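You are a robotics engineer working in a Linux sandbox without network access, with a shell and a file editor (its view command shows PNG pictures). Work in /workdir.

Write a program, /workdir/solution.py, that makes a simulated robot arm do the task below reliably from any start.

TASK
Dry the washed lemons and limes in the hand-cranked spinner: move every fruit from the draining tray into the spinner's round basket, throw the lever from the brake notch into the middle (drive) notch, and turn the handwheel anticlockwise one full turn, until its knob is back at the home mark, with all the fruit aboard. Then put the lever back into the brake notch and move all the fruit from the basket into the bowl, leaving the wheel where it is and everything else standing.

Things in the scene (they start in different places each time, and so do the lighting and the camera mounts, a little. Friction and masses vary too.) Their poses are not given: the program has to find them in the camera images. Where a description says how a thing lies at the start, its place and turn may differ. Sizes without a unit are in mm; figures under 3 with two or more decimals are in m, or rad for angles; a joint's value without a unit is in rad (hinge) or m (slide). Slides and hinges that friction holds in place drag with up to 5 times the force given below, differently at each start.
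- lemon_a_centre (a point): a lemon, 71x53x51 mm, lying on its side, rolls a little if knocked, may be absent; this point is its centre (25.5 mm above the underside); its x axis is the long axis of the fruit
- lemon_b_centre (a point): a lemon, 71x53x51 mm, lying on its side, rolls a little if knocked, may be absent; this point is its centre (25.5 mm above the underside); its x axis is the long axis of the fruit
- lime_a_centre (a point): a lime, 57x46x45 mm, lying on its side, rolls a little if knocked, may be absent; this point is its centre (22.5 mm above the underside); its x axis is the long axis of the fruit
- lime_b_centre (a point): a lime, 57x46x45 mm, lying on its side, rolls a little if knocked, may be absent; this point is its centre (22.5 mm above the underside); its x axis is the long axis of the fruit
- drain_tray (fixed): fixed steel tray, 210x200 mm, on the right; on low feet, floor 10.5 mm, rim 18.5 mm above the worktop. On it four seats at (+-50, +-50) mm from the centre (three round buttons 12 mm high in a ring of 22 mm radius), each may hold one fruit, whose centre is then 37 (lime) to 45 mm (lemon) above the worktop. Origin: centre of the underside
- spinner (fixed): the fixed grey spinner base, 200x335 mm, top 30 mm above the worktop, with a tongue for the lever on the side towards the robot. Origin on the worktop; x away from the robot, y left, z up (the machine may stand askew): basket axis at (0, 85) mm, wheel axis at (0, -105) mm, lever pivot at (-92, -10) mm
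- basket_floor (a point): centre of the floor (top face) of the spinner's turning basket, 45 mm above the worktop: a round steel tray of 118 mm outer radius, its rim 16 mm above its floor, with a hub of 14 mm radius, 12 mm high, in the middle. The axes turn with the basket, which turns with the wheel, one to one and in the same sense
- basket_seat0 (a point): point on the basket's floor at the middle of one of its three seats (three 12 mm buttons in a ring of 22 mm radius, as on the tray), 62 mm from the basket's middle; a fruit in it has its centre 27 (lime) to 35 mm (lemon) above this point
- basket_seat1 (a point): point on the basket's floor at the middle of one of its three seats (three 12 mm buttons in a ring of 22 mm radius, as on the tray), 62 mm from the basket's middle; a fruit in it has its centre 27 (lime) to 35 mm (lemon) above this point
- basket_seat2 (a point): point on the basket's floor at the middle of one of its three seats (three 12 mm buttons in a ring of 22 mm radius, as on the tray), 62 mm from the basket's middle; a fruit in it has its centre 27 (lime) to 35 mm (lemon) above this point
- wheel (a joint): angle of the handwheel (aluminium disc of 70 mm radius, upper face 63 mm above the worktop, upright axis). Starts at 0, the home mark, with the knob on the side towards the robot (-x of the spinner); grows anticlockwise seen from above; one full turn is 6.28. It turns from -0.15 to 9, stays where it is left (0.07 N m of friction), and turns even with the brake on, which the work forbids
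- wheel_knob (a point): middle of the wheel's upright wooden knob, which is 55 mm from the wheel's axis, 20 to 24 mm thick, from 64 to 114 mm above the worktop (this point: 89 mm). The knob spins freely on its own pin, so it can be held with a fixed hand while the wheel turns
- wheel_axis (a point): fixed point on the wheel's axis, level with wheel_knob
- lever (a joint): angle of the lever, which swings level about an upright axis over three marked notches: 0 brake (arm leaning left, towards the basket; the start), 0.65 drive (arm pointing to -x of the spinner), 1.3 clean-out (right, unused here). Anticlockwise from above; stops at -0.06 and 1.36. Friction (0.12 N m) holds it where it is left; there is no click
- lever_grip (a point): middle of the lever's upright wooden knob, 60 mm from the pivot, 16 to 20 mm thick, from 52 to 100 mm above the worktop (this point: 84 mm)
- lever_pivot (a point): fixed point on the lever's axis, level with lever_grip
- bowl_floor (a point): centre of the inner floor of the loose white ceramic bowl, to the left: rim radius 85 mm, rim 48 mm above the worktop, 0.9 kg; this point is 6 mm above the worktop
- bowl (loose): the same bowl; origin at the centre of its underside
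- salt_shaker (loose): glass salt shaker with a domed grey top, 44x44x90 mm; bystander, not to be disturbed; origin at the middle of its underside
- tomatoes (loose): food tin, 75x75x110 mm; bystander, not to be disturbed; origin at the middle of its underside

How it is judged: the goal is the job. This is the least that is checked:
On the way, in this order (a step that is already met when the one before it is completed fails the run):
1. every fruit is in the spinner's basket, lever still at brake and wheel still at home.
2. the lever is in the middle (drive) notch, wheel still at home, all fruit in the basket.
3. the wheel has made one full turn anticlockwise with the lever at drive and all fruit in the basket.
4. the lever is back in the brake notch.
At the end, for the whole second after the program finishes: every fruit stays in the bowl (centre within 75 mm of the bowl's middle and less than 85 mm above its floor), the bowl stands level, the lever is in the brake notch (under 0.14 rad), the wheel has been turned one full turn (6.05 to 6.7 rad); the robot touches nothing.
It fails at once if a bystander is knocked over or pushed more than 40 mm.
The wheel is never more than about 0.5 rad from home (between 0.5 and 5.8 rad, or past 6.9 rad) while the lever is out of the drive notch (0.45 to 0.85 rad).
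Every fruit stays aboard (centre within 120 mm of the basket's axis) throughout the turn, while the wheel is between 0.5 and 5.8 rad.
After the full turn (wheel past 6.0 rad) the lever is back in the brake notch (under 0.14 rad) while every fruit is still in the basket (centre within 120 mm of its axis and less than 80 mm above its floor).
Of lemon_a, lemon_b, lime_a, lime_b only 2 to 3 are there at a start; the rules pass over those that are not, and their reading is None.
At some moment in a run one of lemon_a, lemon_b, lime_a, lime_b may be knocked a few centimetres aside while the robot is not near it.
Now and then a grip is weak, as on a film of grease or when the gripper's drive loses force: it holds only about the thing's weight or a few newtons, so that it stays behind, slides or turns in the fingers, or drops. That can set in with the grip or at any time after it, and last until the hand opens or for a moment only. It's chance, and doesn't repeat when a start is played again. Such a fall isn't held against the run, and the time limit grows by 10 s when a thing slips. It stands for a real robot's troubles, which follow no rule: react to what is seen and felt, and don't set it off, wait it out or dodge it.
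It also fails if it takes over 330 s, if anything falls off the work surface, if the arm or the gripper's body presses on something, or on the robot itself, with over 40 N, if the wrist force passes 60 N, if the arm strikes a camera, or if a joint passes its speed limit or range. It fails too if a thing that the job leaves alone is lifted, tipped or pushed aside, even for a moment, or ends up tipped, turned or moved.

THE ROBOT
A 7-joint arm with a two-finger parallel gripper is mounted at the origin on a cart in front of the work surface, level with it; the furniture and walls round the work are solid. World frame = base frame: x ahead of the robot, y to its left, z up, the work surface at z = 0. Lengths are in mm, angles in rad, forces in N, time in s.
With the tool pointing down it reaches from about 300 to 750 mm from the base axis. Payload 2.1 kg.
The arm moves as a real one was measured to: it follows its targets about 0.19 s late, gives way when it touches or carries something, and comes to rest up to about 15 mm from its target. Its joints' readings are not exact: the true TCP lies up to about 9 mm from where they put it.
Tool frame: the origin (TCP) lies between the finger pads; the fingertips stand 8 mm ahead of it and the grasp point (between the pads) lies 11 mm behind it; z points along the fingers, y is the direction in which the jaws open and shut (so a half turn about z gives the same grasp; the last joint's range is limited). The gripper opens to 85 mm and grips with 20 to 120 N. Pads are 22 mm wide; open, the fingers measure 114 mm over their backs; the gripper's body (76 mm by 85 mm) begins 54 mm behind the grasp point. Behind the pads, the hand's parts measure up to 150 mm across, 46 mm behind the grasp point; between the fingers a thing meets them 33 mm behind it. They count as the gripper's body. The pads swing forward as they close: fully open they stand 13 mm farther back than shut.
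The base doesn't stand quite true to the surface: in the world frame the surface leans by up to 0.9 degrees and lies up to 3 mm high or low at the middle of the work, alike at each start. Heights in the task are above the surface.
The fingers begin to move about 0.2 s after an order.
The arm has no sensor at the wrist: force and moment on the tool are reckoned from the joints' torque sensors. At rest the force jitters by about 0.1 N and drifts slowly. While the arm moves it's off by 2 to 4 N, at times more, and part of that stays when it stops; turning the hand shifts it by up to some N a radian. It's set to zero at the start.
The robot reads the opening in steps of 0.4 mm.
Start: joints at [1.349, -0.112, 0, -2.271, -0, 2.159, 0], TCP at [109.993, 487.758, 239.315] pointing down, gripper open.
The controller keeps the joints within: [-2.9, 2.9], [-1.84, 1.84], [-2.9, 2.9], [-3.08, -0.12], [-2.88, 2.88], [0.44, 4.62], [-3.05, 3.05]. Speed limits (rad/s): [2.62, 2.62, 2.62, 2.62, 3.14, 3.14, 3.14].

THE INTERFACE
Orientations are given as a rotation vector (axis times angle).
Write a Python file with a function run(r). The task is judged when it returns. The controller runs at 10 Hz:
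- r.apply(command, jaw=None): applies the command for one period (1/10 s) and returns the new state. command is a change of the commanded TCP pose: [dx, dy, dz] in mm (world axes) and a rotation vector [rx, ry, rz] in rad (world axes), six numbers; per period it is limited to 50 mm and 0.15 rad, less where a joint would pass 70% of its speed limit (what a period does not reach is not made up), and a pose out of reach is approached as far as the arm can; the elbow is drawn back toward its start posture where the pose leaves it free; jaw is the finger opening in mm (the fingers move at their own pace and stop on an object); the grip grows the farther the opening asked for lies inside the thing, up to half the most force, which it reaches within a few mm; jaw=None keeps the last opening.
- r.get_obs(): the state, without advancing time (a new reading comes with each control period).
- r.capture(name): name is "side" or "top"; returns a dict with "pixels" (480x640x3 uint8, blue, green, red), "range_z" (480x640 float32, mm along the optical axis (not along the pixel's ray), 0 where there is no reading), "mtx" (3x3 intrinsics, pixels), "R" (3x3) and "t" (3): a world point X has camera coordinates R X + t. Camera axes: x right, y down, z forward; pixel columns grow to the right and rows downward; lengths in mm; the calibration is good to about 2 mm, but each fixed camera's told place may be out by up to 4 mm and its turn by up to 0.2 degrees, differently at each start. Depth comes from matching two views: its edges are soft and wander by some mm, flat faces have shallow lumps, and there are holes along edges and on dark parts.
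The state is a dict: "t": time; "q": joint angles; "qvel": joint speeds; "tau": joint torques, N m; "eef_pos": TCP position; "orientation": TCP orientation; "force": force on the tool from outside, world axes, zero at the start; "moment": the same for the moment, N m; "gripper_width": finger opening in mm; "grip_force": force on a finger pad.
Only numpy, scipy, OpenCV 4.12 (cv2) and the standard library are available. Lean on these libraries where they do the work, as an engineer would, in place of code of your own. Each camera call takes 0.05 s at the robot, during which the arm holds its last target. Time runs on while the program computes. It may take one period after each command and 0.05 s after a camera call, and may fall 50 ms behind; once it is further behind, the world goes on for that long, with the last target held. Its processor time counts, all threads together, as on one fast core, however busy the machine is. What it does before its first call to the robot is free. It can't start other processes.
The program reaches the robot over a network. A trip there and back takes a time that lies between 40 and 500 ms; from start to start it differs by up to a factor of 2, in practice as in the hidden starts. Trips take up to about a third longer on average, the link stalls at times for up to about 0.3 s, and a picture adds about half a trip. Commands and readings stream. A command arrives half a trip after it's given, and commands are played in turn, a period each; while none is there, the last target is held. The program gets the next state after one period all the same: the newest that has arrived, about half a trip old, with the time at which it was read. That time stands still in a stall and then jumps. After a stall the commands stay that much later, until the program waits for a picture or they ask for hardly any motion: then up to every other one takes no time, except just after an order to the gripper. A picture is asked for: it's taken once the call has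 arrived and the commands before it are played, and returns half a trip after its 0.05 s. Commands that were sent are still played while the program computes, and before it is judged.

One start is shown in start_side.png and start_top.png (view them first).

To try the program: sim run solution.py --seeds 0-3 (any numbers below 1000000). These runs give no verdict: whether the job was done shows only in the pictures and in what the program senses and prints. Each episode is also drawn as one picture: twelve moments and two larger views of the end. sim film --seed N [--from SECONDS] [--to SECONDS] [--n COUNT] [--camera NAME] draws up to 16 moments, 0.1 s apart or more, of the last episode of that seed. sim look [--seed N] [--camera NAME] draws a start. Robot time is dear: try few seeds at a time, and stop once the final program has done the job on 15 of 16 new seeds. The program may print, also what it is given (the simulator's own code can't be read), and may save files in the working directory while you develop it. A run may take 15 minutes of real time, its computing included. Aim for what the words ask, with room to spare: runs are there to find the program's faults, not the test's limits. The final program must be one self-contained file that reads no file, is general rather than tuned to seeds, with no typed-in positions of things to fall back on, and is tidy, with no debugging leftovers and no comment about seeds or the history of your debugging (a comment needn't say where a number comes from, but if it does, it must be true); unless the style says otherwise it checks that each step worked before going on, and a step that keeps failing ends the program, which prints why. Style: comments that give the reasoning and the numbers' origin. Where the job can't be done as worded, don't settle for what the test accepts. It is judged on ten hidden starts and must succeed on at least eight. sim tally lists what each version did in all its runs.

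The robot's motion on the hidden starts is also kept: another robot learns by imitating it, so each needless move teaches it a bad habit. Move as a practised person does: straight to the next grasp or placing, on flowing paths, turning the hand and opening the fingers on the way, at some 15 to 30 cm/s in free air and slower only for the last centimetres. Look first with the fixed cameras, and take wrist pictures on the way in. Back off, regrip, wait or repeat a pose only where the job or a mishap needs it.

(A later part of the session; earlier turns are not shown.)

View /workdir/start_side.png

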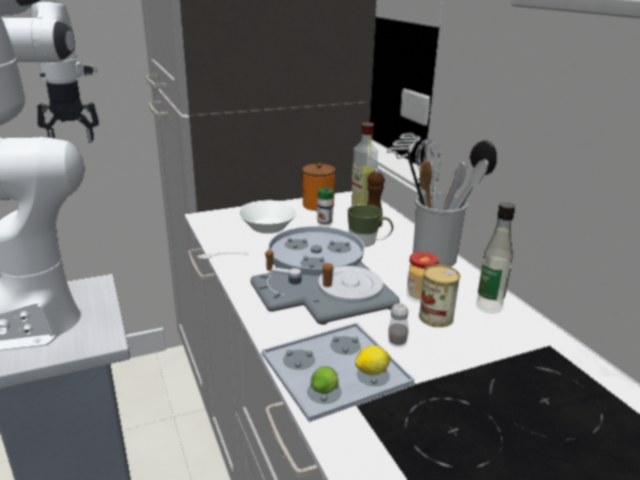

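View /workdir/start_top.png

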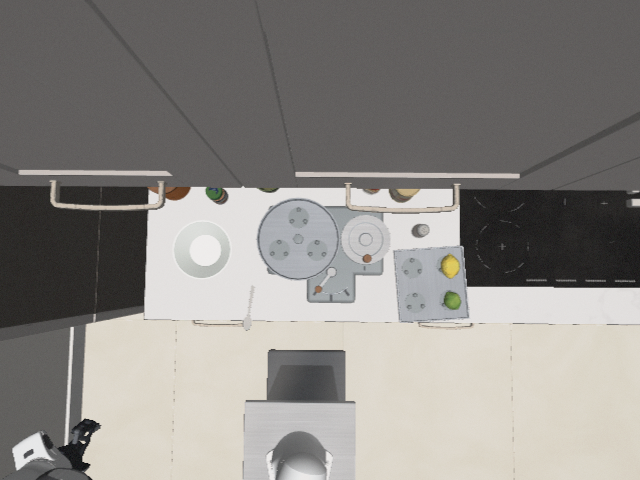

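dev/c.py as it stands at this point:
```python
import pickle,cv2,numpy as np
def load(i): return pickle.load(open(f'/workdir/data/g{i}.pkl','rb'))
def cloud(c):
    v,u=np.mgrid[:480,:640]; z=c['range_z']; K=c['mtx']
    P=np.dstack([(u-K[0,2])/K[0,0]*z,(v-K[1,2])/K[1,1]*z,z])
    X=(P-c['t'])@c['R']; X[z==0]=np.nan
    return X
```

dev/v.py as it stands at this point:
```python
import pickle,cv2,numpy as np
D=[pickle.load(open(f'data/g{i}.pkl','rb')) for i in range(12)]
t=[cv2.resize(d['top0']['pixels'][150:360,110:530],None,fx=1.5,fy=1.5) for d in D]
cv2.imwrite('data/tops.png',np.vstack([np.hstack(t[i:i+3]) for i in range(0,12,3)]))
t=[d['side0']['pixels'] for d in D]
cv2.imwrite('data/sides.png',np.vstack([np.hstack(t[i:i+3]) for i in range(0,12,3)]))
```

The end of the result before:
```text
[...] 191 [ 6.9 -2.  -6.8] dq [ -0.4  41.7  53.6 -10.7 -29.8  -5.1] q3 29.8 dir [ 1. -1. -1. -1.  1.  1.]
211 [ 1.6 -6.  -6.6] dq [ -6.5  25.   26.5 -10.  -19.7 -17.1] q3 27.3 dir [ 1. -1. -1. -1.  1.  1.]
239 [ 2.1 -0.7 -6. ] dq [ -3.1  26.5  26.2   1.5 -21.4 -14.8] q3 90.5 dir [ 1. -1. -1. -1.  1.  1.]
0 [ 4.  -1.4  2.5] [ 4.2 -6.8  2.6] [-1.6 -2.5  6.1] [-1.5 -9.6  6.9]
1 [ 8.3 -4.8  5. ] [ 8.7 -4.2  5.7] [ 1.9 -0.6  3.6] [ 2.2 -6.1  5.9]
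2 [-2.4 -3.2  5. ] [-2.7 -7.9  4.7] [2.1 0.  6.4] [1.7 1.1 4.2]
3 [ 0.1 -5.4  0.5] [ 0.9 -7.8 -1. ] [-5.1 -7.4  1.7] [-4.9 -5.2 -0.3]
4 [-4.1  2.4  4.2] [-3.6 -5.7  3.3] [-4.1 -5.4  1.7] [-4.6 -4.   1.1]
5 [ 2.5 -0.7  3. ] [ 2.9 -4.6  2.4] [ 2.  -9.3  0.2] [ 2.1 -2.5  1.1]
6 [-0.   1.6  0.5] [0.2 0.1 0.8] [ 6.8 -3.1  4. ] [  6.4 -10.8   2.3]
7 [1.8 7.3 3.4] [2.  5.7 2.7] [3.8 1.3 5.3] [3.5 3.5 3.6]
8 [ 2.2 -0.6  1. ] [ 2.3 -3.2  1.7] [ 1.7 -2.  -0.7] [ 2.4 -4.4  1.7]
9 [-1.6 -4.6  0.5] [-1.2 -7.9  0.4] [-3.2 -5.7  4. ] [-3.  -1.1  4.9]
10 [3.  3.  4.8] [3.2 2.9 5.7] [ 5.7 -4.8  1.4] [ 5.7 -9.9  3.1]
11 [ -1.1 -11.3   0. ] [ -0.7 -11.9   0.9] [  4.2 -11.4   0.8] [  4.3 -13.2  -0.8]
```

```bash
cd /workdir; cat > dev/v5.py <<'E'
from c import *
rows=[]
for i in (0,4,8,10):
  d=load(i);r=[]
  for n,sl in (('top0',np.s_[180:330,190:490]),('side0',np.s_[170:410,230:520])):
    p=d[n]['pixels'][sl];hsv=cv2.cvtColor(p,cv2.COLOR_BGR2HSV)
    h=cv2.applyColorMap(np.clip(hsv[...,0].astype(int)*255//80,0,255).astype('u1'),cv2.COLORMAP_TURBO);h[hsv[...,1]<70]=0
    s=cv2.applyColorMap(hsv[...,1],cv2.COLORMAP_TURBO)
    im=np.hstack([p,h,s]);r.append(cv2.resize(im,(1800,int(im.shape[0]*1800/im.shape[1])),interpolation=cv2.INTER_NEAREST))
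  rows+=r
cv2.imwrite('data/a.png',np.vstack(rows[2:4]+rows[6:8]))
for i in range(12):
  d=load(i)
  for n in ('top0','side0'):
    c=d[n];hsv=cv2.cvtColor(c['pixels'],cv2.COLOR_BGR2HSV);X=cloud(c)
    m=(hsv[...,1]>90)&(hsv[...,2]>40)
    k,lab,st,ce=cv2.connectedComponentsWithStats(m.astype('u1'))
    out=[]
    for j in range(1,k):
        if st[j,4]<15: continue
        w=lab==j;P=np.nanmedian(X[w],0)
        if not(380<P[0]<620 and -20<P[2]<130 and abs(P[1])<500):continue
        out.append('A%d z%d H%s S%s V%s'%(st[j,4],P[2],*[np.percentile(hsv[w][:,q],[5,50,95]).astype(int) for q in range(3)]))
    if i in(0,4,8,10):print(i,n,*out,sep='\n   ')
E
python3 dev/v5.py 2>/dev/null
```

View /workdir/data/a.png

```text
0
   top0
   A317 z61 H[23 24 26] S[113 146 154] V[140 191 221]
   A205 z53 H[37 42 45] S[107 120 126] V[103 130 162]
   A46 z99 H[12 12 13] S[109 132 135] V[133 159 177]
   A35 z77 H[11 12 13] S[ 98 130 134] V[129 159 179]
   A332 z61 H[23 24 26] S[120 144 154] V[135 189 222]
0
   side0
   A73 z67 H[11 13 14] S[ 96 141 154] V[ 85  94 171]
   A162 z81 H[12 13 14] S[100 150 156] V[ 82  86 164]
   A539 z49 H[25 26 27] S[116 202 227] V[104 186 233]
   A455 z37 H[37 41 43] S[114 157 165] V[ 88 128 176]
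   A711 z53 H[25 26 28] S[115 201 229] V[105 184 231]
4
   top0
   A323 z51 H[23 26 27] S[117 142 153] V[153 223 230]
   A44 z94 H[12 13 13] S[111 128 131] V[162 173 179]
   A34 z78 H[12 13 13] S[ 99 128 131] V[161 176 180]
   A209 z43 H[39 42 44] S[112 122 126] V[112 159 175]
4
   side0
   A21 z75 H[11 12 13] S[ 95 115 129] V[109 158 191]
   A94 z89 H[10 11 13] S[ 91 100 134] V[100 121 179]
   A381 z42 H[37 41 46] S[ 95 131 137] V[104 158 185]
   A731 z49 H[23 26 28] S[108 156 184] V[113 207 232]
8
   top0
   A44 z92 H[12 13 13] S[107 127 133] V[136 160 165]
   A304 z55 H[22 24 27] S[124 147 158] V[147 221 229]
   A200 z44 H[38 41 44] S[113 123 129] V[ 99 148 174]
   A209 z51 H[36 41 44] S[107 123 129] V[101 148 175]
   A31 z78 H[12 13 13] S[107 127 138] V[150 160 165]
8
   side0
   A20 z86 H[11 12 12] S[100 109 123] V[123 152 170]
   A38 z103 H[10 11 12] S[ 93 111 121] V[115 149 171]
   A335 z52 H[35 40 44] S[ 95 125 133] V[109 152 181]
   A762 z59 H[22 25 28] S[104 156 180] V[113 200 232]
   A408 z53 H[35 42 45] S[ 98 132 139] V[105 150 180]
10
   top0
   A38 z99 H[10 11 12] S[ 92 108 113] V[137 170 180]
   A286 z52 H[22 23 27] S[110 130 140] V[141 202 227]
   A27 z81 H[10 11 12] S[ 99 105 107] V[151 165 173]
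   A284 z57 H[22 23 26] S[106 130 138] V[145 206 227]
10
   side0
   A24 z90 H[11 12 12] S[ 96 108 120] V[125 151 171]
   A38 z102 H[11 11 12] S[ 91 101 108] V[146 163 171]
   A624 z56 H[23 25 27] S[105 144 159] V[131 192 223]
   A676 z58 H[23 24 26] S[ 99 133 150] V[147 199 225]
```

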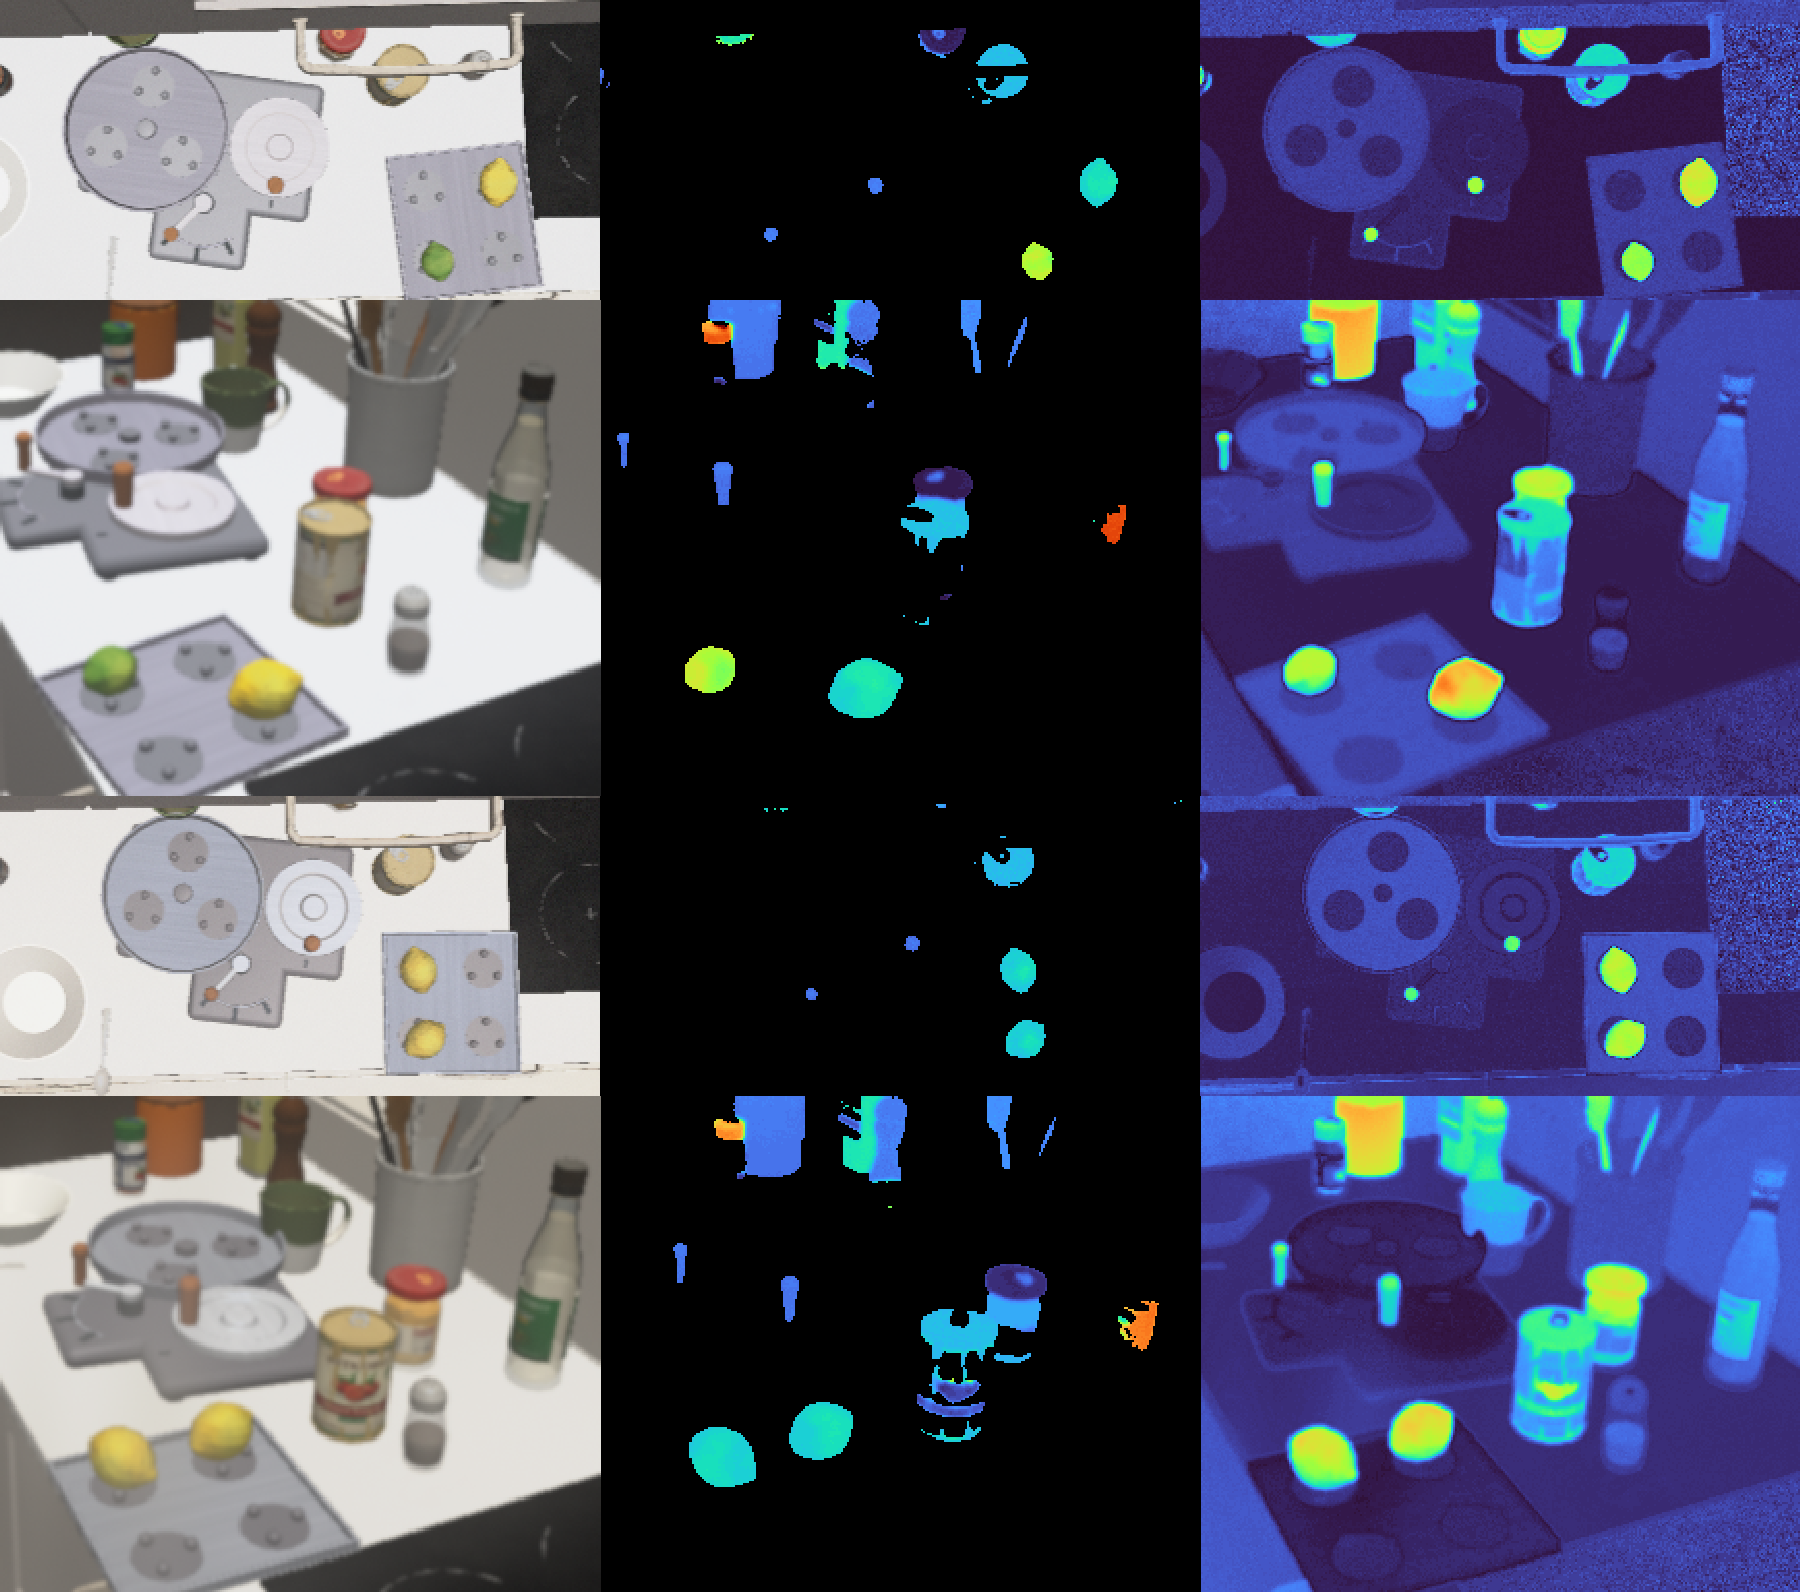

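```bash
cd /workdir; cat > dev/p1.py <<'E'
"""Dry lemons and limes in the hand-cranked spinner.

Load the basket, lever to drive, one turn of the wheel, lever to brake, fruit into the bowl.

Frames.  The fixed cameras and the joint readings each err by several mm, together more than
a 22 mm pad forgives.  So all places are kept in one "scene" frame, that of the top camera with
the worktop at z = 0.  The side camera is fitted to it, and the hand is measured in it.

Flow.  Pictures hold the arm up, so they are taken while the fingers open or close.  They
check the step before and find the next thing to do.  Units: mm, rad, N, s.
"""
from collections import Counter, deque, namedtuple
from dataclasses import dataclass

import cv2
import numpy as np
from scipy import ndimage
from scipy.optimize import least_squares
from scipy.spatial.transform import Rotation

cv2.setNumThreads(1)                    # the time of all threads is charged to the program
TURN = 2 * np.pi
UP = np.array([0.0, 0.0, 1.0])

# ---- The things, from the task's description (heights above the worktop) ----
BASKET_AT, WHEEL_AT, LEVER_AT = (0, 85), (0, -105), (-92, -10)      # in the spinner's frame
BASKET_RADIUS, BASKET_FLOOR, BASKET_RIM, SEAT_RADIUS = 118, 45, 61, 62
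BOWL_RADIUS, BOWL_RIM, BOWL_FLOOR = 85, 48, 6
BRAKE, DRIVE = 0.0, 0.65

# A knob on a crank.  rest: its bearing in the spinner's frame at joint angle 0.
Crank = namedtuple("Crank", "name pivot radius rest bottom top thickness")
WHEEL = Crank("wheel", WHEEL_AT, 55, np.pi, 64, 114, 24)
LEVER = Crank("lever", LEVER_AT, 60, np.pi - DRIVE, 52, 100, 20)

# half: half axes of the body (the described length less the pointed ends).  hue: OpenCV's
# scale, read off the pictures.  on_seat: height of the centre above the floor of a seat.
Kind = namedtuple("Kind", "name half hue on_seat")
LEMON = Kind("lemon", np.array([33.0, 26.5, 25.5]), (21, 32), 35)
LIME = Kind("lime", np.array([26.5, 23.0, 22.5]), (33, 52), 27)
WOOD_HUE = (6, 17)

# The part of the worktop that the arm can reach with the tool down, generously.
WORK_LOW, WORK_HIGH = np.array([370, -620, -15]), np.array([810, 465, 135])


class GiveUp(Exception):
    """The job cannot go on; the message says why."""


def norm(v):
    return np.linalg.norm(v, axis=-1)


def wrap(angle, period=TURN):
    return (angle + period / 2) % period - period / 2


def heading(angle):
    """Level unit vector(s) with this bearing."""
    return np.stack([np.cos(angle), np.sin(angle), np.zeros_like(angle)], axis=-1)


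def bearing(v):
    return np.arctan2(v[..., 1], v[..., 0])


def about_z(angle):
    c, s = np.cos(angle), np.sin(angle)
    return np.array([[c, -s, 0], [s, c, 0], [0, 0, 1]])


def at_height(p, z):
    return np.array([p[0], p[1], z], float)


def ring(centre, radius, count):
    return centre + radius * heading(np.arange(count) * TURN / count)


def in_work_area(p):
    return np.all((p > WORK_LOW) & (p < WORK_HIGH), axis=-1)


# =========================================== Seeing ===========================================

class Camera:
    """A fixed camera: pinhole geometry, and the colour gains that make the worktop grey."""

    def __init__(self, shot):
        self.K, self.R = np.array(shot["mtx"], float), np.array(shot["R"], float)
        self.eye = -self.R.T @ shot["t"]
        # The worktop is the largest bright, level face in the work area.
        points, colours = self.cloud(shot, 3)
        top = in_work_area(points) & (points[:, 2] < 15)
        top &= colours.sum(1) >= np.percentile(colours[top].sum(1), 50)
        self.eye[2] -= np.median(points[top, 2])
        white = np.median(colours[top], axis=0)
        self.gains = np.diag(225 / white)

    def project(self, points):
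        p = (points - self.eye) @ self.R.T @ self.K.T
        return p[..., :2] / p[..., 2:]

    def rays(self, uv):
        """Directions through pixels, scaled to unit depth."""
        xy = (np.asarray(uv, float) - self.K[:2, 2]) / np.diag(self.K)[:2]
        return xy @ self.R[:2] + self.R[2]

    def on_level(self, uv, z):
        ray = self.rays(uv)
        return self.eye + ray * (z - self.eye[2]) / ray[..., 2:]

    def pixel_size(self, point):
        return (point - self.eye) @ self.R[2] / self.K[0, 0]

    def cloud(self, shot, stride):
        v, u = np.nonzero(shot["range_z"][::stride, ::stride])
        v, u = v * stride, u * stride
        points = self.eye + self.rays(np.c_[u, v]) * shot["range_z"][v, u, None]
        return points, shot["pixels"][v, u].astype(float)

    def fit_to(self, points, pixels):
        """Shift and turn the camera as little as will make known points fall on their pixels."""
        eye, R = self.eye, self.R

        def misfit(x):
            self.eye, self.R = eye + x[:3], R @ Rotation.from_rotvec(x[3:] / 1000).as_matrix()
            # Spreads: half a pixel, and 4 mm and 3 mrad for the two cameras' errors together.
            return np.r_[(self.project(points) - pixels).ravel() / 0.5, x[:3] / 4, x[3:] / 3]

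        misfit(least_squares(misfit, np.zeros(6), loss="soft_l1", f_scale=2).x)


class View:
    """One picture."""

    def __init__(self, camera, shot):
        self.camera, self.depth = camera, shot["range_z"]
        bgr = cv2.transform(shot["pixels"], camera.gains)
        self.hue, self.saturation, self.value = cv2.split(cv2.cvtColor(bgr, cv2.COLOR_BGR2HSV))
        self.grey = cv2.cvtColor(bgr, cv2.COLOR_BGR2GRAY)

    def coloured(self, hue):
        """Pixels of this hue.  The tinted steel stays below saturation 45, fruit is above 110."""
        return ((self.hue >= hue[0]) & (self.hue <= hue[1])
                & (self.saturation > 65) & (self.value > 55)).astype(np.uint8)

    @staticmethod
    def sample(image, uv):
        return ndimage.map_coordinates(image, [uv[..., 1], uv[..., 0]], float, order=1)

    def depth_near(self, uv, reach):
        u, v = np.round(uv).astype(int)
        patch = self.depth[max(v - reach, 0):v + reach + 1, max(u - reach, 0):u + reach + 1]
        return np.median(patch[patch > 0]) if patch.any() else None

    def edges(self, points, across, reach, score):
        """Search through each point along its direction for the best-scoring place.

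        score maps rows of log brightness, in 1 mm steps, to rows of scores.
        Returns the places (mm along the directions) and their scores.
        """
        steps = np.arange(-reach, reach + 1.0)
        uv = self.camera.project(points[:, None] + across[:, None] * steps[:, None])
        scores = score(np.log(self.sample(self.grey, uv) + 10))
        return steps[scores.argmax(1)], scores.max(1)


def brightening(rows):
    return ndimage.gaussian_filter1d(rows, 1.5, order=1, mode="nearest")


def dark_line(rows):
    return ndimage.gaussian_filter1d(rows, 2.0, order=2, mode="nearest")


def fit_circle(view, centre, radius, reach, score):
    """Centre of a level circle of known radius, and the share of it that fits to 2 mm."""
    out = heading(np.arange(72) * TURN / 72)
    found, _ = view.edges(centre + radius * out, out, reach, score)
    # Every shift within reach is tried, so that hidden stretches cannot lead the fit astray.
    shifts = np.mgrid[-reach:reach + 1, -reach:reach + 1].reshape(2, -1).T
    misses = np.minimum(np.abs(found - shifts @ out[:, :2].T), 3).sum(1)
    fit = least_squares(lambda x: found - out[:, :2] @ x[:2] - x[2],
                        np.r_[shifts[misses.argmin()], 0.0], loss="cauchy")
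    fit_circle.dr = fit.x[2] #DEV
    return centre + at_height(fit.x, 0), np.mean(np.abs(fit.fun) < 2)


@dataclass(eq=False)
class Fruit:
    kind: Kind
    centre: np.ndarray
    axis: float = 0.0           # bearing of the long axis
    from_above: bool = False    # outlined by the top camera: sure enough to be grasped


def fruit_blobs(view, kind):
    """Rough centres of the fruit of one kind in a picture, and whether depth backs them."""
    camera, radius = view.camera, kind.half[1]
    # The widest circles inside the coloured area tell touching fruit apart.
    inside = cv2.distanceTransform(view.coloured(kind.hue), cv2.DIST_L2, 5)
    blobs = []
    while True:
        _, widest, _, uv = cv2.minMaxLoc(inside)
        if widest < 4:
            return blobs
        core = np.s_[max(uv[1] - 2, 0):uv[1] + 3, max(uv[0] - 2, 0):uv[0] + 3]
        depth = view.depth_near(uv, 3)
        if depth is None:
            centre = camera.on_level(uv, BASKET_FLOOR)
        else:
            centre = camera.eye + camera.rays(uv) * (depth + 0.8 * radius)
        size = max(camera.pixel_size(centre), 1.0)
        cv2.circle(inside, uv, int(max(widest + 2, 1.45 * radius / size)), 0, -1)
        # The tin, the mug and the labels share the hues but are paler, darker or farther off.
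        if (in_work_area(centre) and 0.5 < widest * size / radius < 1.35
                and np.median(view.saturation[core]) > 95 and np.median(view.value[core]) > 95):
            blobs.append((centre, depth is not None))


def outline(view, kind, centre):
    """Unit rays to the edge of the coloured patch round a point, one per spoke."""
    camera = view.camera
    steps = np.arange(0, 1.7 * kind.half[0] / camera.pixel_size(centre), 0.25)
    spokes = heading(np.arange(36) * TURN / 36)[:, :2]
    middle = camera.project(centre)
    filled = view.sample(view.coloured(kind.hue), middle + spokes[:, None] * steps[:, None])
    rays = camera.rays(middle + spokes * steps[(filled < 0.5).argmax(1), None])
    return rays / norm(rays)[:, None]


def fit_fruit(kind, guess, sightings):
    """Fit the fruit's ellipsoid to its outlines in one or two pictures.

    Returns the centre, the axis and, per picture, the share of the outline that fits.  Hidden
    stretches and neighbours make outliers, which the robust loss ignores.
    """
    outlines = [(view.camera.eye, outline(view, kind, centre)) for view, centre in sightings]

    def misfit(x):
        to_sphere = about_z(x[3]) / kind.half
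        gaps = []
        for eye, rays in outlines:
            rays, towards = rays @ to_sphere, (x[:3] - eye) @ to_sphere
            miss = towards - rays * (rays @ towards / norm(rays) ** 2)[:, None]
            gaps.append((norm(miss) - 1) * kind.half[1])
        # The guess, from depth, settles what one picture leaves open.
        return np.concatenate(gaps + [(x[:3] - guess) / 8])

    axes = np.arange(8) * np.pi / 8
    start = min((np.r_[guess, a] for a in axes), key=lambda x: np.abs(misfit(x)).sum())
    fit = least_squares(misfit, start, loss="cauchy", f_scale=1.5, x_scale=[1, 1, 1, 0.1],
                        ftol=1e-3, max_nfev=20)
    fit_fruit.res = np.median(fit.fun[:-3].reshape(len(outlines), -1), 1) #DEV
    return fit.x[:3], fit.x[3], (np.abs(fit.fun[:-3]) < 3).reshape(len(outlines), -1).mean(1)


def off_ray(camera, seen, point):
    """Distance of a point from the camera's line of sight to another."""
    ray = (seen - camera.eye) / norm(seen - camera.eye)
    return norm(np.cross(point - camera.eye, ray))


def find_fruit(top, side):
    """All fruit that either picture shows."""
    found = []
    for kind in (LEMON, LIME):
        beside = [c for c, has_depth in fruit_blobs(side, kind) if has_depth]
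        for above, has_depth in fruit_blobs(top, kind):
            gaps = [off_ray(top.camera, above, c) for c in beside]
            if gaps and min(gaps) < 28:
                match = beside.pop(int(np.argmin(gaps)))
                guess = top.camera.on_level(top.camera.project(above), match[2])
                centre, axis, fits = fit_fruit(kind, guess, [(top, above), (side, match)])
                found.append(Fruit(kind, centre, axis, fits[0] > 0.6))
                found[-1].dev = (fits, fit_fruit.res) #DEV
            elif has_depth:
                centre, axis, fits = fit_fruit(kind, above, [(top, above)])
                if fits[0] > 0.45:
                    found.append(Fruit(kind, centre, axis, fits[0] > 0.75))
                    found[-1].dev = (fits, fit_fruit.res, 'top') #DEV
        for guess in beside:
            centre, axis, fits = fit_fruit(kind, guess, [(side, guess)])
            if fits[0] > 0.45:
                found.append(Fruit(kind, centre, axis))
                found[-1].dev = (fits, fit_fruit.res, 'side') #DEV
    return found


def wooden_blobs(view):
    """Centres (pixels) and areas of the wood-coloured patches."""
    count, labels, stats, centres = cv2.connectedComponentsWithStats(view.coloured(WOOD_HUE))
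    keep = [i for i in range(1, count) if 12 < stats[i, cv2.CC_STAT_AREA] < 400]
    return [(centres[i], stats[i, cv2.CC_STAT_AREA]) for i in keep]
E
cat > dev/t1.py <<'E'
from p1 import *
import pickle,time
np.set_printoptions(precision=2,suppress=True,linewidth=200)
for i in range(12):
    d=pickle.load(open(f'data/g{i}.pkl','rb'))
    t0=time.time()
    ct,cs=Camera(d['top0']),Camera(d['side0']);t1=time.time()
    T,S=View(ct,d['top0']),View(cs,d['side0'])
    F=find_fruit(T,S);t2=time.time()
    print(i,round(t1-t0,3),round(t2-t1,3))
    for f in F: print('  ',f.kind.name,f.centre,round(np.degrees(wrap(f.axis,np.pi))),f.dev)
    for V in (T,S):
        print('   ',[(V.camera.on_level(c,89)[:2].round(1).tolist(),int(a)) for c,a in wooden_blobs(V) if in_work_area(V.camera.on_level(c,89))])
E
python3 dev/t1.py
```

```text
0 0.011 0.02
   lemon [ 458.59 -410.96   43.73] 64 (array([1.  , 0.94]), array([-0.24, -0.85]))
   lemon [ 561.39 -315.33   45.05] 62 (array([1.  , 0.86]), array([-0.56, -0.62]))
   lime [ 558.26 -415.7    34.52] -90 (array([0.92, 0.89]), array([-1.03, -1.29]))
    [([752.9, 401.5], 141), ([745.8, 339.1], 260), ([699.9, 280.7], 29), ([562.6, -161.0], 51), ([503.1, -15.6], 37)]
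    [([493.6, -30.8], 87), ([561.7, -151.6], 185), ([786.2, -322.9], 74), ([725.6, -374.5], 13)]
1 0.007 0.016
   lemon [ 539.35 -310.36   38.47] -33 (array([0.64, 0.69]), array([-0.09,  0.43]))
   lime [ 439.93 -409.39   29.43] -10 (array([0.67, 0.75]), array([-0.06, -0.16]))
   lime [ 539.35 -408.87   32.89] -46 (array([0.75, 0.69]), array([ 0.11, -0.17]))
    [([735.9, 348.0], 285), ([745.4, 409.9], 79), ([707.9, 266.5], 32), ([563.3, -111.1], 48), ([456.5, 3.7], 38)]
    [([665.0, 141.4], 18), ([772.8, 12.2], 34), ([806.2, -132.5], 37), ([454.4, -26.1], 123), ([771.2, -166.5], 63), ([567.2, -119.6], 177), ([775.7, -211.2], 13), ([742.3, -219.7], 39)]
2 0.006 0.017
   lemon [ 546.12 -426.46   46.38] -14 (array([0.94, 0.92]), array([-0.83, -0.05]))
   lemon [ 750.82 -233.03   96.94] -36 (array([0.69]), array([-0.64]), 'side')
   lime [ 550.87 -329.71   39.34] -24 (array([1.  , 0.83]), array([-0.78, -1.42]))
   lime [ 448.51 -421.79   38.94] -59 (array([0.83, 0.97]), array([-0.73, -1.08]))
    [([756.5, -108.4], 37), ([749.0, 345.5], 321), ([758.4, 411.6], 131), ([733.3, -93.2], 15), ([700.4, 276.6], 28), ([544.4, -94.0], 45), ([480.2, 50.1], 32)]
    [([472.3, 36.6], 77), ([761.9, -85.9], 31), ([740.6, -133.0], 55), ([543.4, -81.7], 170)]
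3 0.006 0.015
   lemon [ 538.9  -423.94   49.52] -32 (array([0.97, 0.94]), array([-1.07, -0.18]))
   lemon [ 760.4  -251.36   97.17] -29 (array([0.67]), array([-0.22]), 'side')
   lime [ 437.07 -325.31   42.28] 62 (array([0.92, 0.97]), array([-1.34, -1.52]))
    [([747.6, -147.3], 15), ([748.2, 405.6], 70), ([738.8, 342.2], 256), ([722.9, -236.0], 35), ([686.8, 236.6], 28), ([537.2, -142.1], 47), ([447.8, -10.9], 33)]
    [([638.0, 128.9], 16), ([446.8, -22.7], 96), ([787.2, -123.8], 35), ([766.2, -165.9], 66), ([542.0, -129.2], 164), ([671.8, -339.2], 44)]
4 0.006 0.013
   lemon [ 536.8  -405.14   44.69] -17 (array([0.89, 0.78]), array([-0.02, -0.08]))
   lime [ 427.7  -314.82   36.85] -5 (array([0.89, 0.64]), array([-0.55, -1.35]))
    [([746.1, -183.2], 26), ([726.0, -169.2], 31), ([737.8, 349.5], 259), ([747.3, 412.4], 68), ([695.8, 290.6], 32), ([539.0, -87.4], 49), ([477.1, 56.6], 39)]
    [([475.6, 40.5], 64), ([546.1, -80.8], 155), ([762.2, -168.5], 33), ([740.2, -213.1], 54)]
5 0.006 0.012
   lemon [ 523.39 -427.22   42.86] -23 (array([0.97, 1.  ]), array([-0.74, -0.25]))
   lime [ 420.64 -328.89   36.26] -38 (array([1.  , 0.86]), array([-0.93, -1.51]))
    [([757.4, 406.2], 186), ([747.3, 339.5], 345), ([734.3, -236.9], 24), ([730.8, 223.2], 29), ([580.0, -110.3], 47), ([492.9, 20.5], 40)]
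    [([486.3, 1.6], 90), ([579.4, -105.3], 164), ([783.0, -170.0], 70), ([667.7, -356.4], 58)]
6 0.006 0.014
   lemon [ 552.66 -315.28   41.6 ] 82 (array([0.83, 1.  ]), array([-1.01, -0.62]))
   lemon [ 744.6  -277.55   91.41] -20 (array([0.47]), array([-0.66]), 'side')
   lime [ 549.77 -416.07   37.19] 46 (array([0.86, 0.94]), array([-1.29, -1.21]))
    [([753.3, 416.8], 71), ([742.9, 348.4], 388), ([707.0, 251.7], 31), ([517.1, -123.5], 41), ([436.1, 10.9], 34)]
    [([435.0, -7.7], 85), ([521.0, -118.5], 169), ([799.0, -219.9], 68), ([681.8, -367.1], 220)]
7 0.006 0.015
   lemon [ 558.84 -425.54   42.86] -83 (array([1.  , 0.78]), array([-0.38, -0.36]))
   lemon [ 548.85 -328.94   42.11] -33 (array([0.97, 0.92]), array([-0.78, -0.23]))
   lime [ 458.07 -434.22   36.88] -48 (array([0.97, 0.89]), array([-0.69, -0.8 ]))
    [([746.1, -159.0], 26), ([735.9, 340.5], 230), ([742.3, 399.6], 91), ([720.3, 181.3], 28), ([521.3, -125.2], 49), ([451.0, 16.3], 38)]
    [([679.7, 68.2], 31), ([443.0, -3.5], 77), ([753.2, -144.9], 27), ([519.8, -119.3], 163), ([711.1, -192.9], 76), ([617.0, -328.1], 42), ([602.0, -367.3], 58)]
8 0.007 0.016
   lemon [ 533.57 -427.44   46.  ] -63 (array([0.97, 0.94]), array([-0.76, -0.74]))
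   lime [ 441.44 -317.51   36.87] -6 (array([0.92, 0.69]), array([-0.78, -1.2 ]))
   lime [ 433.78 -413.21   35.4 ] 46 (array([1.  , 0.67]), array([-0.82, -1.84]))
    [([757.0, 402.6], 241), ([747.6, 337.1], 360), ([744.2, -164.7], 30), ([695.8, -287.0], 57), ([556.3, -139.1], 46), ([448.1, -25.0], 35)]
    [([787.1, -176.3], 37), ([446.2, -35.6], 63), ([561.6, -128.0], 98), ([742.0, -227.3], 298), ([686.7, -302.3], 19)]
9 0.006 0.014
   lemon [ 450.06 -407.83   47.49] -28 (array([0.83, 0.78]), array([-0.73, -0.07]))
   lemon [ 554.82 -415.     44.83] -78 (array([0.75, 0.78]), array([ 0.43, -0.4 ]))
   lime [ 463.88 -306.94   42.96] 22 (array([0.75, 0.61]), array([-0.55, -1.23]))
    [([767.2, 415.9], 182), ([681.5, 251.0], 26), ([599.3, -121.8], 51), ([498.4, -0.5], 36)]
    [([806.5, 90.2], 311), ([486.6, -9.7], 90), ([594.8, -109.9], 140), ([784.0, -158.8], 71), ([673.0, -321.2], 52)]
10 0.006 0.012
   lemon [ 522.51 -311.39   38.7 ] 17 (array([0.97, 0.97]), array([-1.16, -0.53]))
   lemon [ 423.79 -315.54   40.73] -62 (array([0.78, 0.92]), array([-1.34, -0.56]))
    [([751.2, 405.7], 129), ([743.5, 341.1], 273), ([676.6, 288.8], 22), ([564.6, -154.7], 46), ([498.2, -12.1], 28)]
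    [([488.7, -31.5], 80), ([809.0, -210.1], 39), ([564.9, -145.8], 118), ([769.7, -244.3], 72), ([752.4, -297.6], 23), ([627.0, -364.6], 103), ([606.3, -388.4], 140)]
11 0.006 0.015
   lemon [ 456.05 -429.04   42.73] 27 (array([0.89, 0.78]), array([-0.49, -0.3 ]))
   lemon [ 446.56 -331.58   42.34] 28 (array([0.89, 0.69]), array([-0.3 , -0.93]))
   lime [ 555.86 -426.92   40.33] -22 (array([0.92, 0.61]), array([-0.95, -1.13]))
    [([753.8, 413.1], 162), ([753.7, -118.3], 15), ([761.8, -147.0], 30), ([736.4, -154.4], 15), ([657.4, 282.6], 43), ([544.3, -156.7], 53), ([485.6, -9.5], 35)]
    [([601.6, 159.7], 13), ([484.2, -25.7], 71), ([775.5, -126.9], 34), ([756.0, -173.9], 67), ([550.2, -150.5], 165), ([718.7, -253.1], 65)]
```

```bash
cd /workdir; cat > dev/p2.py <<'E'


class Spinner:
    """Where the machine stands, and how its two cranks are known to be set."""

    def __init__(self, top):
        self.origin, self.yaw = np.zeros(3), 0.0
        self.angle = {WHEEL: 0.0, LEVER: BRAKE}
        model = np.array([self.knob(WHEEL), self.knob(LEVER), self.basket])
        span = norm(model[0, :2] - model[1, :2])
        # Two wooden knobs the right way apart make a guess; the basket's rim must bear it out.
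        blobs = [uv for uv, area in wooden_blobs(top) if area < 80]
        best = (0.5, None)
        for wheel in (top.camera.on_level(uv, WHEEL.top - KNOB_HEAD) for uv in blobs):
            for lever in (top.camera.on_level(uv, LEVER.top - KNOB_HEAD) for uv in blobs):
                if abs(norm((wheel - lever)[:2]) - span) < 10 and in_work_area(wheel):
                    self.align(model[:2], np.array([wheel, lever]))
                    # The rim shows as a dark line: its shaded wall, half its height down.
                    basket, fits = fit_circle(top, at_height(self.basket, BASKET_RIM - 8),
                                              BASKET_RADIUS, 12, dark_line)
                    if fits > best[0]:
                        best = (fits, np.array([wheel, lever, basket]))
                        self.dev = fits, fit_circle.dr #DEV
        if best[1] is None:
            raise GiveUp("the spinner is not to be seen")
        self.align(model, best[1])
        self.dev += ((best[1] - [self.knob(WHEEL), self.knob(LEVER), self.basket])[:, :2].ravel(),) #DEV

    def align(self, model, seen):
        """Least-squares turn and shift, in the level, of points of the machine onto the scene."""
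        a, b = model[:, :2] @ [1, 1j], seen[:, :2] @ [1, 1j]
        self.yaw = np.angle(np.vdot(a - a.mean(), b - b.mean()))
        self.origin = at_height(seen.mean(0) - about_z(self.yaw) @ model.mean(0), 0)

    def place(self, xy, z=0.0):
        return self.origin + about_z(self.yaw) @ at_height(xy, z)

    @property
    def basket(self):
        return self.place(BASKET_AT, BASKET_FLOOR)

    def seats(self):
        """At home one seat lies along the spinner's x; the basket turns with the wheel."""
        angles = self.yaw + self.angle[WHEEL] + np.arange(3) * TURN / 3
        return self.basket + SEAT_RADIUS * heading(angles)

    def knob(self, crank, angle=None):
        """Middle of the knob's top."""
        angle = self.angle[crank] if angle is None else angle
        arm = crank.radius * heading(self.yaw + crank.rest + angle)
        return self.place(crank.pivot, crank.top) + arm

    def angle_at(self, crank, point, near):
        """The crank's angle that points at this place, of the turn nearest to `near`."""
        angle = bearing(point - self.place(crank.pivot)) - self.yaw - crank.rest
        return near + wrap(angle - near)
E
sed -i 's/^WOOD_HUE = (6, 17)/WOOD_HUE = (6, 17)\nKNOB_HEAD = 15/' dev/p1.py
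cat > dev/t2.py <<'E'
exec(open('dev/p1.py').read()+open('dev/p2.py').read())
import pickle,time
np.set_printoptions(precision=1,suppress=True,linewidth=200)
ims=[];E=[];ortho=[]
for i in range(12):
    d=pickle.load(open(f'data/g{i}.pkl','rb'))
    ct,cs=Camera(d['top0']),Camera(d['side0'])
    T,S=View(ct,d['top0']),View(cs,d['side0'])
    sp=Spinner(T);print(i,sp.origin,round(np.degrees(sp.yaw),1),sp.dev);E.append(sp.dev[2])
    b,fit=fit_circle(S,at_height(sp.basket,BASKET_RIM),118,14,lambda r:-dark_line(r));print('   side basket',b-at_height(sp.basket,61),fit)
    row=[]
    for c in (WHEEL,LEVER):
        u=cs.project(sp.knob(c)-20*UP);s=6
        M=np.array([[s,0,75-s*u[0]],[0,s,120-s*u[1]]])
        im=cv2.warpAffine(d['side0']['pixels'],M,(150,240),flags=cv2.INTER_CUBIC)
        m=cv2.warpAffine(S.coloured(WOOD_HUE)*255,M,(150,240))
        cv2.drawContours(im,cv2.findContours((m>127).astype('u1'),0,1)[0],-1,(0,255,0))
        for z in (c.top,c.bottom): cv2.circle(im,tuple((M@np.r_[cs.project(at_height(sp.knob(c),z)),1]).round().astype(int)),2,(255,0,0),-1)
        row.append(im)
    ims.append(np.hstack(row))
    g=np.mgrid[150:-200:-1,220:-200:-1].transpose(1,2,0);P=sp.origin+np.dstack([g,np.full(g.shape[:2],48)])@about_z(sp.yaw).T
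    uv=ct.project(P).astype('f4');im=cv2.remap(d['top0']['pixels'],uv[...,0],uv[...,1],cv2.INTER_CUBIC)
    for s in sp.seats():
        q=(s-sp.origin)@about_z(sp.yaw);cv2.circle(im,(round(220-q[1]),round(150-q[0])),22,(0,0,255))
    ortho.append(im)
print(np.mean(E,0),np.std(E,0))
a=np.vstack([np.hstack(ims[:6]),np.hstack(ims[6:])]);b=np.vstack([np.hstack(ortho[k:k+4]) for k in (0,4,8)])
cv2.imwrite('data/a.png',np.vstack([a,np.pad(b,((0,0),(0,120),(0,0)))]))
E
python3 dev/t2.py
```

View /workdir/data/a.png

```text
0 [635.9 -67.6   0. ] -10.9 (np.float64(0.875), np.float64(-6.002361889596169), array([ 0.1,  0.4, -0.6, -0.2,  0.5, -0.1]))
   side basket [-3.7  3.5  0. ] 0.4861111111111111
1 [598.1   2.5   0. ] 10.3 (np.float64(0.9444444444444444), np.float64(-6.3294105626863235), array([ 0.1,  0.1,  0.4,  0.4, -0.6, -0.6]))
   side basket [ 2.9 -8.7  0. ] 0.5972222222222222
2 [614.8   1.6   0. ] -9.2 (np.float64(0.9027777777777778), np.float64(-5.251264651196063), array([ 0.4, -0.4, -0.8,  0.5,  0.4, -0.1]))
   side basket [-1.5 10.   0. ] 0.4861111111111111
3 [588.1 -33.8   0. ] 1.8 (np.float64(0.9861111111111112), np.float64(-5.580051351189961), array([ 0.6, -0.9,  0.1,  1.1, -0.6, -0.3]))
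   side basket [3.4 6.5 0. ] 0.5416666666666666
4 [610.7   7.2   0. ] -9.7 (np.float64(0.9583333333333334), np.float64(-5.491888384702022), array([ 0.1, -0.1, -0.3,  0.1,  0.2, -0. ]))
   side basket [ 2.5 -0.2  0. ] 0.5138888888888888
5 [633.2  -4.6   0. ] 0.5 (np.float64(0.9861111111111112), np.float64(-5.7817769567085575), array([ 0.2,  0.2, -0.3,  0.1,  0. , -0.3]))
   side basket [1.  1.3 0. ] 0.4861111111111111
6 [575.8 -20.6   0. ] -2.3 (np.float64(0.9583333333333334), np.float64(-5.582128326708561), array([ 0.3,  0.2, -1.3, -0.2,  1. , -0. ]))
   side basket [5.1 0.7 0. ] 0.4027777777777778
7 [586.8 -25.3   0. ] -6.1 (np.float64(0.9861111111111112), np.float64(-5.739601665384046), array([ 0.3, -0.6,  0.2,  0.7, -0.5, -0.2]))
   side basket [-3.2 -1.8  0. ] 0.5138888888888888
8 [590.5 -25.    0. ] 10.6 (np.float64(0.9861111111111112), np.float64(-5.6303503522275), array([ 0. ,  0. , -0.3, -0.2,  0.3,  0.2]))
   side basket [ 2.2 -0.9  0. ] 0.5694444444444444
9 [640.9 -10.5   0. ] 6.6 (np.float64(0.9861111111111112), np.float64(-5.195692491893064), array([ 0.1, -0.2, -0.6, -0.1,  0.4,  0.2]))
   side basket [-6.3  9.2  0. ] 0.4444444444444444
10 [632.9 -57.4   0. ] -7.9 (np.float64(0.9444444444444444), np.float64(-5.916528836771558), array([ 0.1, -0.1,  0.1,  0.2, -0.2, -0.1]))
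   side basket [-4.2  0.3  0. ] 0.5277777777777778
11 [616.2 -63.8   0. ] -11.0 (np.float64(0.6111111111111112), np.float64(-2.3177183126036374), array([ 1.6,  0.5,  1.5,  1.9, -3.2, -2.5]))
   side basket [4.4 3.2 0. ] 0.4583333333333333
[ 0.3 -0.1 -0.2  0.4 -0.2 -0.3] [0.4 0.4 0.7 0.6 1.  0.7]
```

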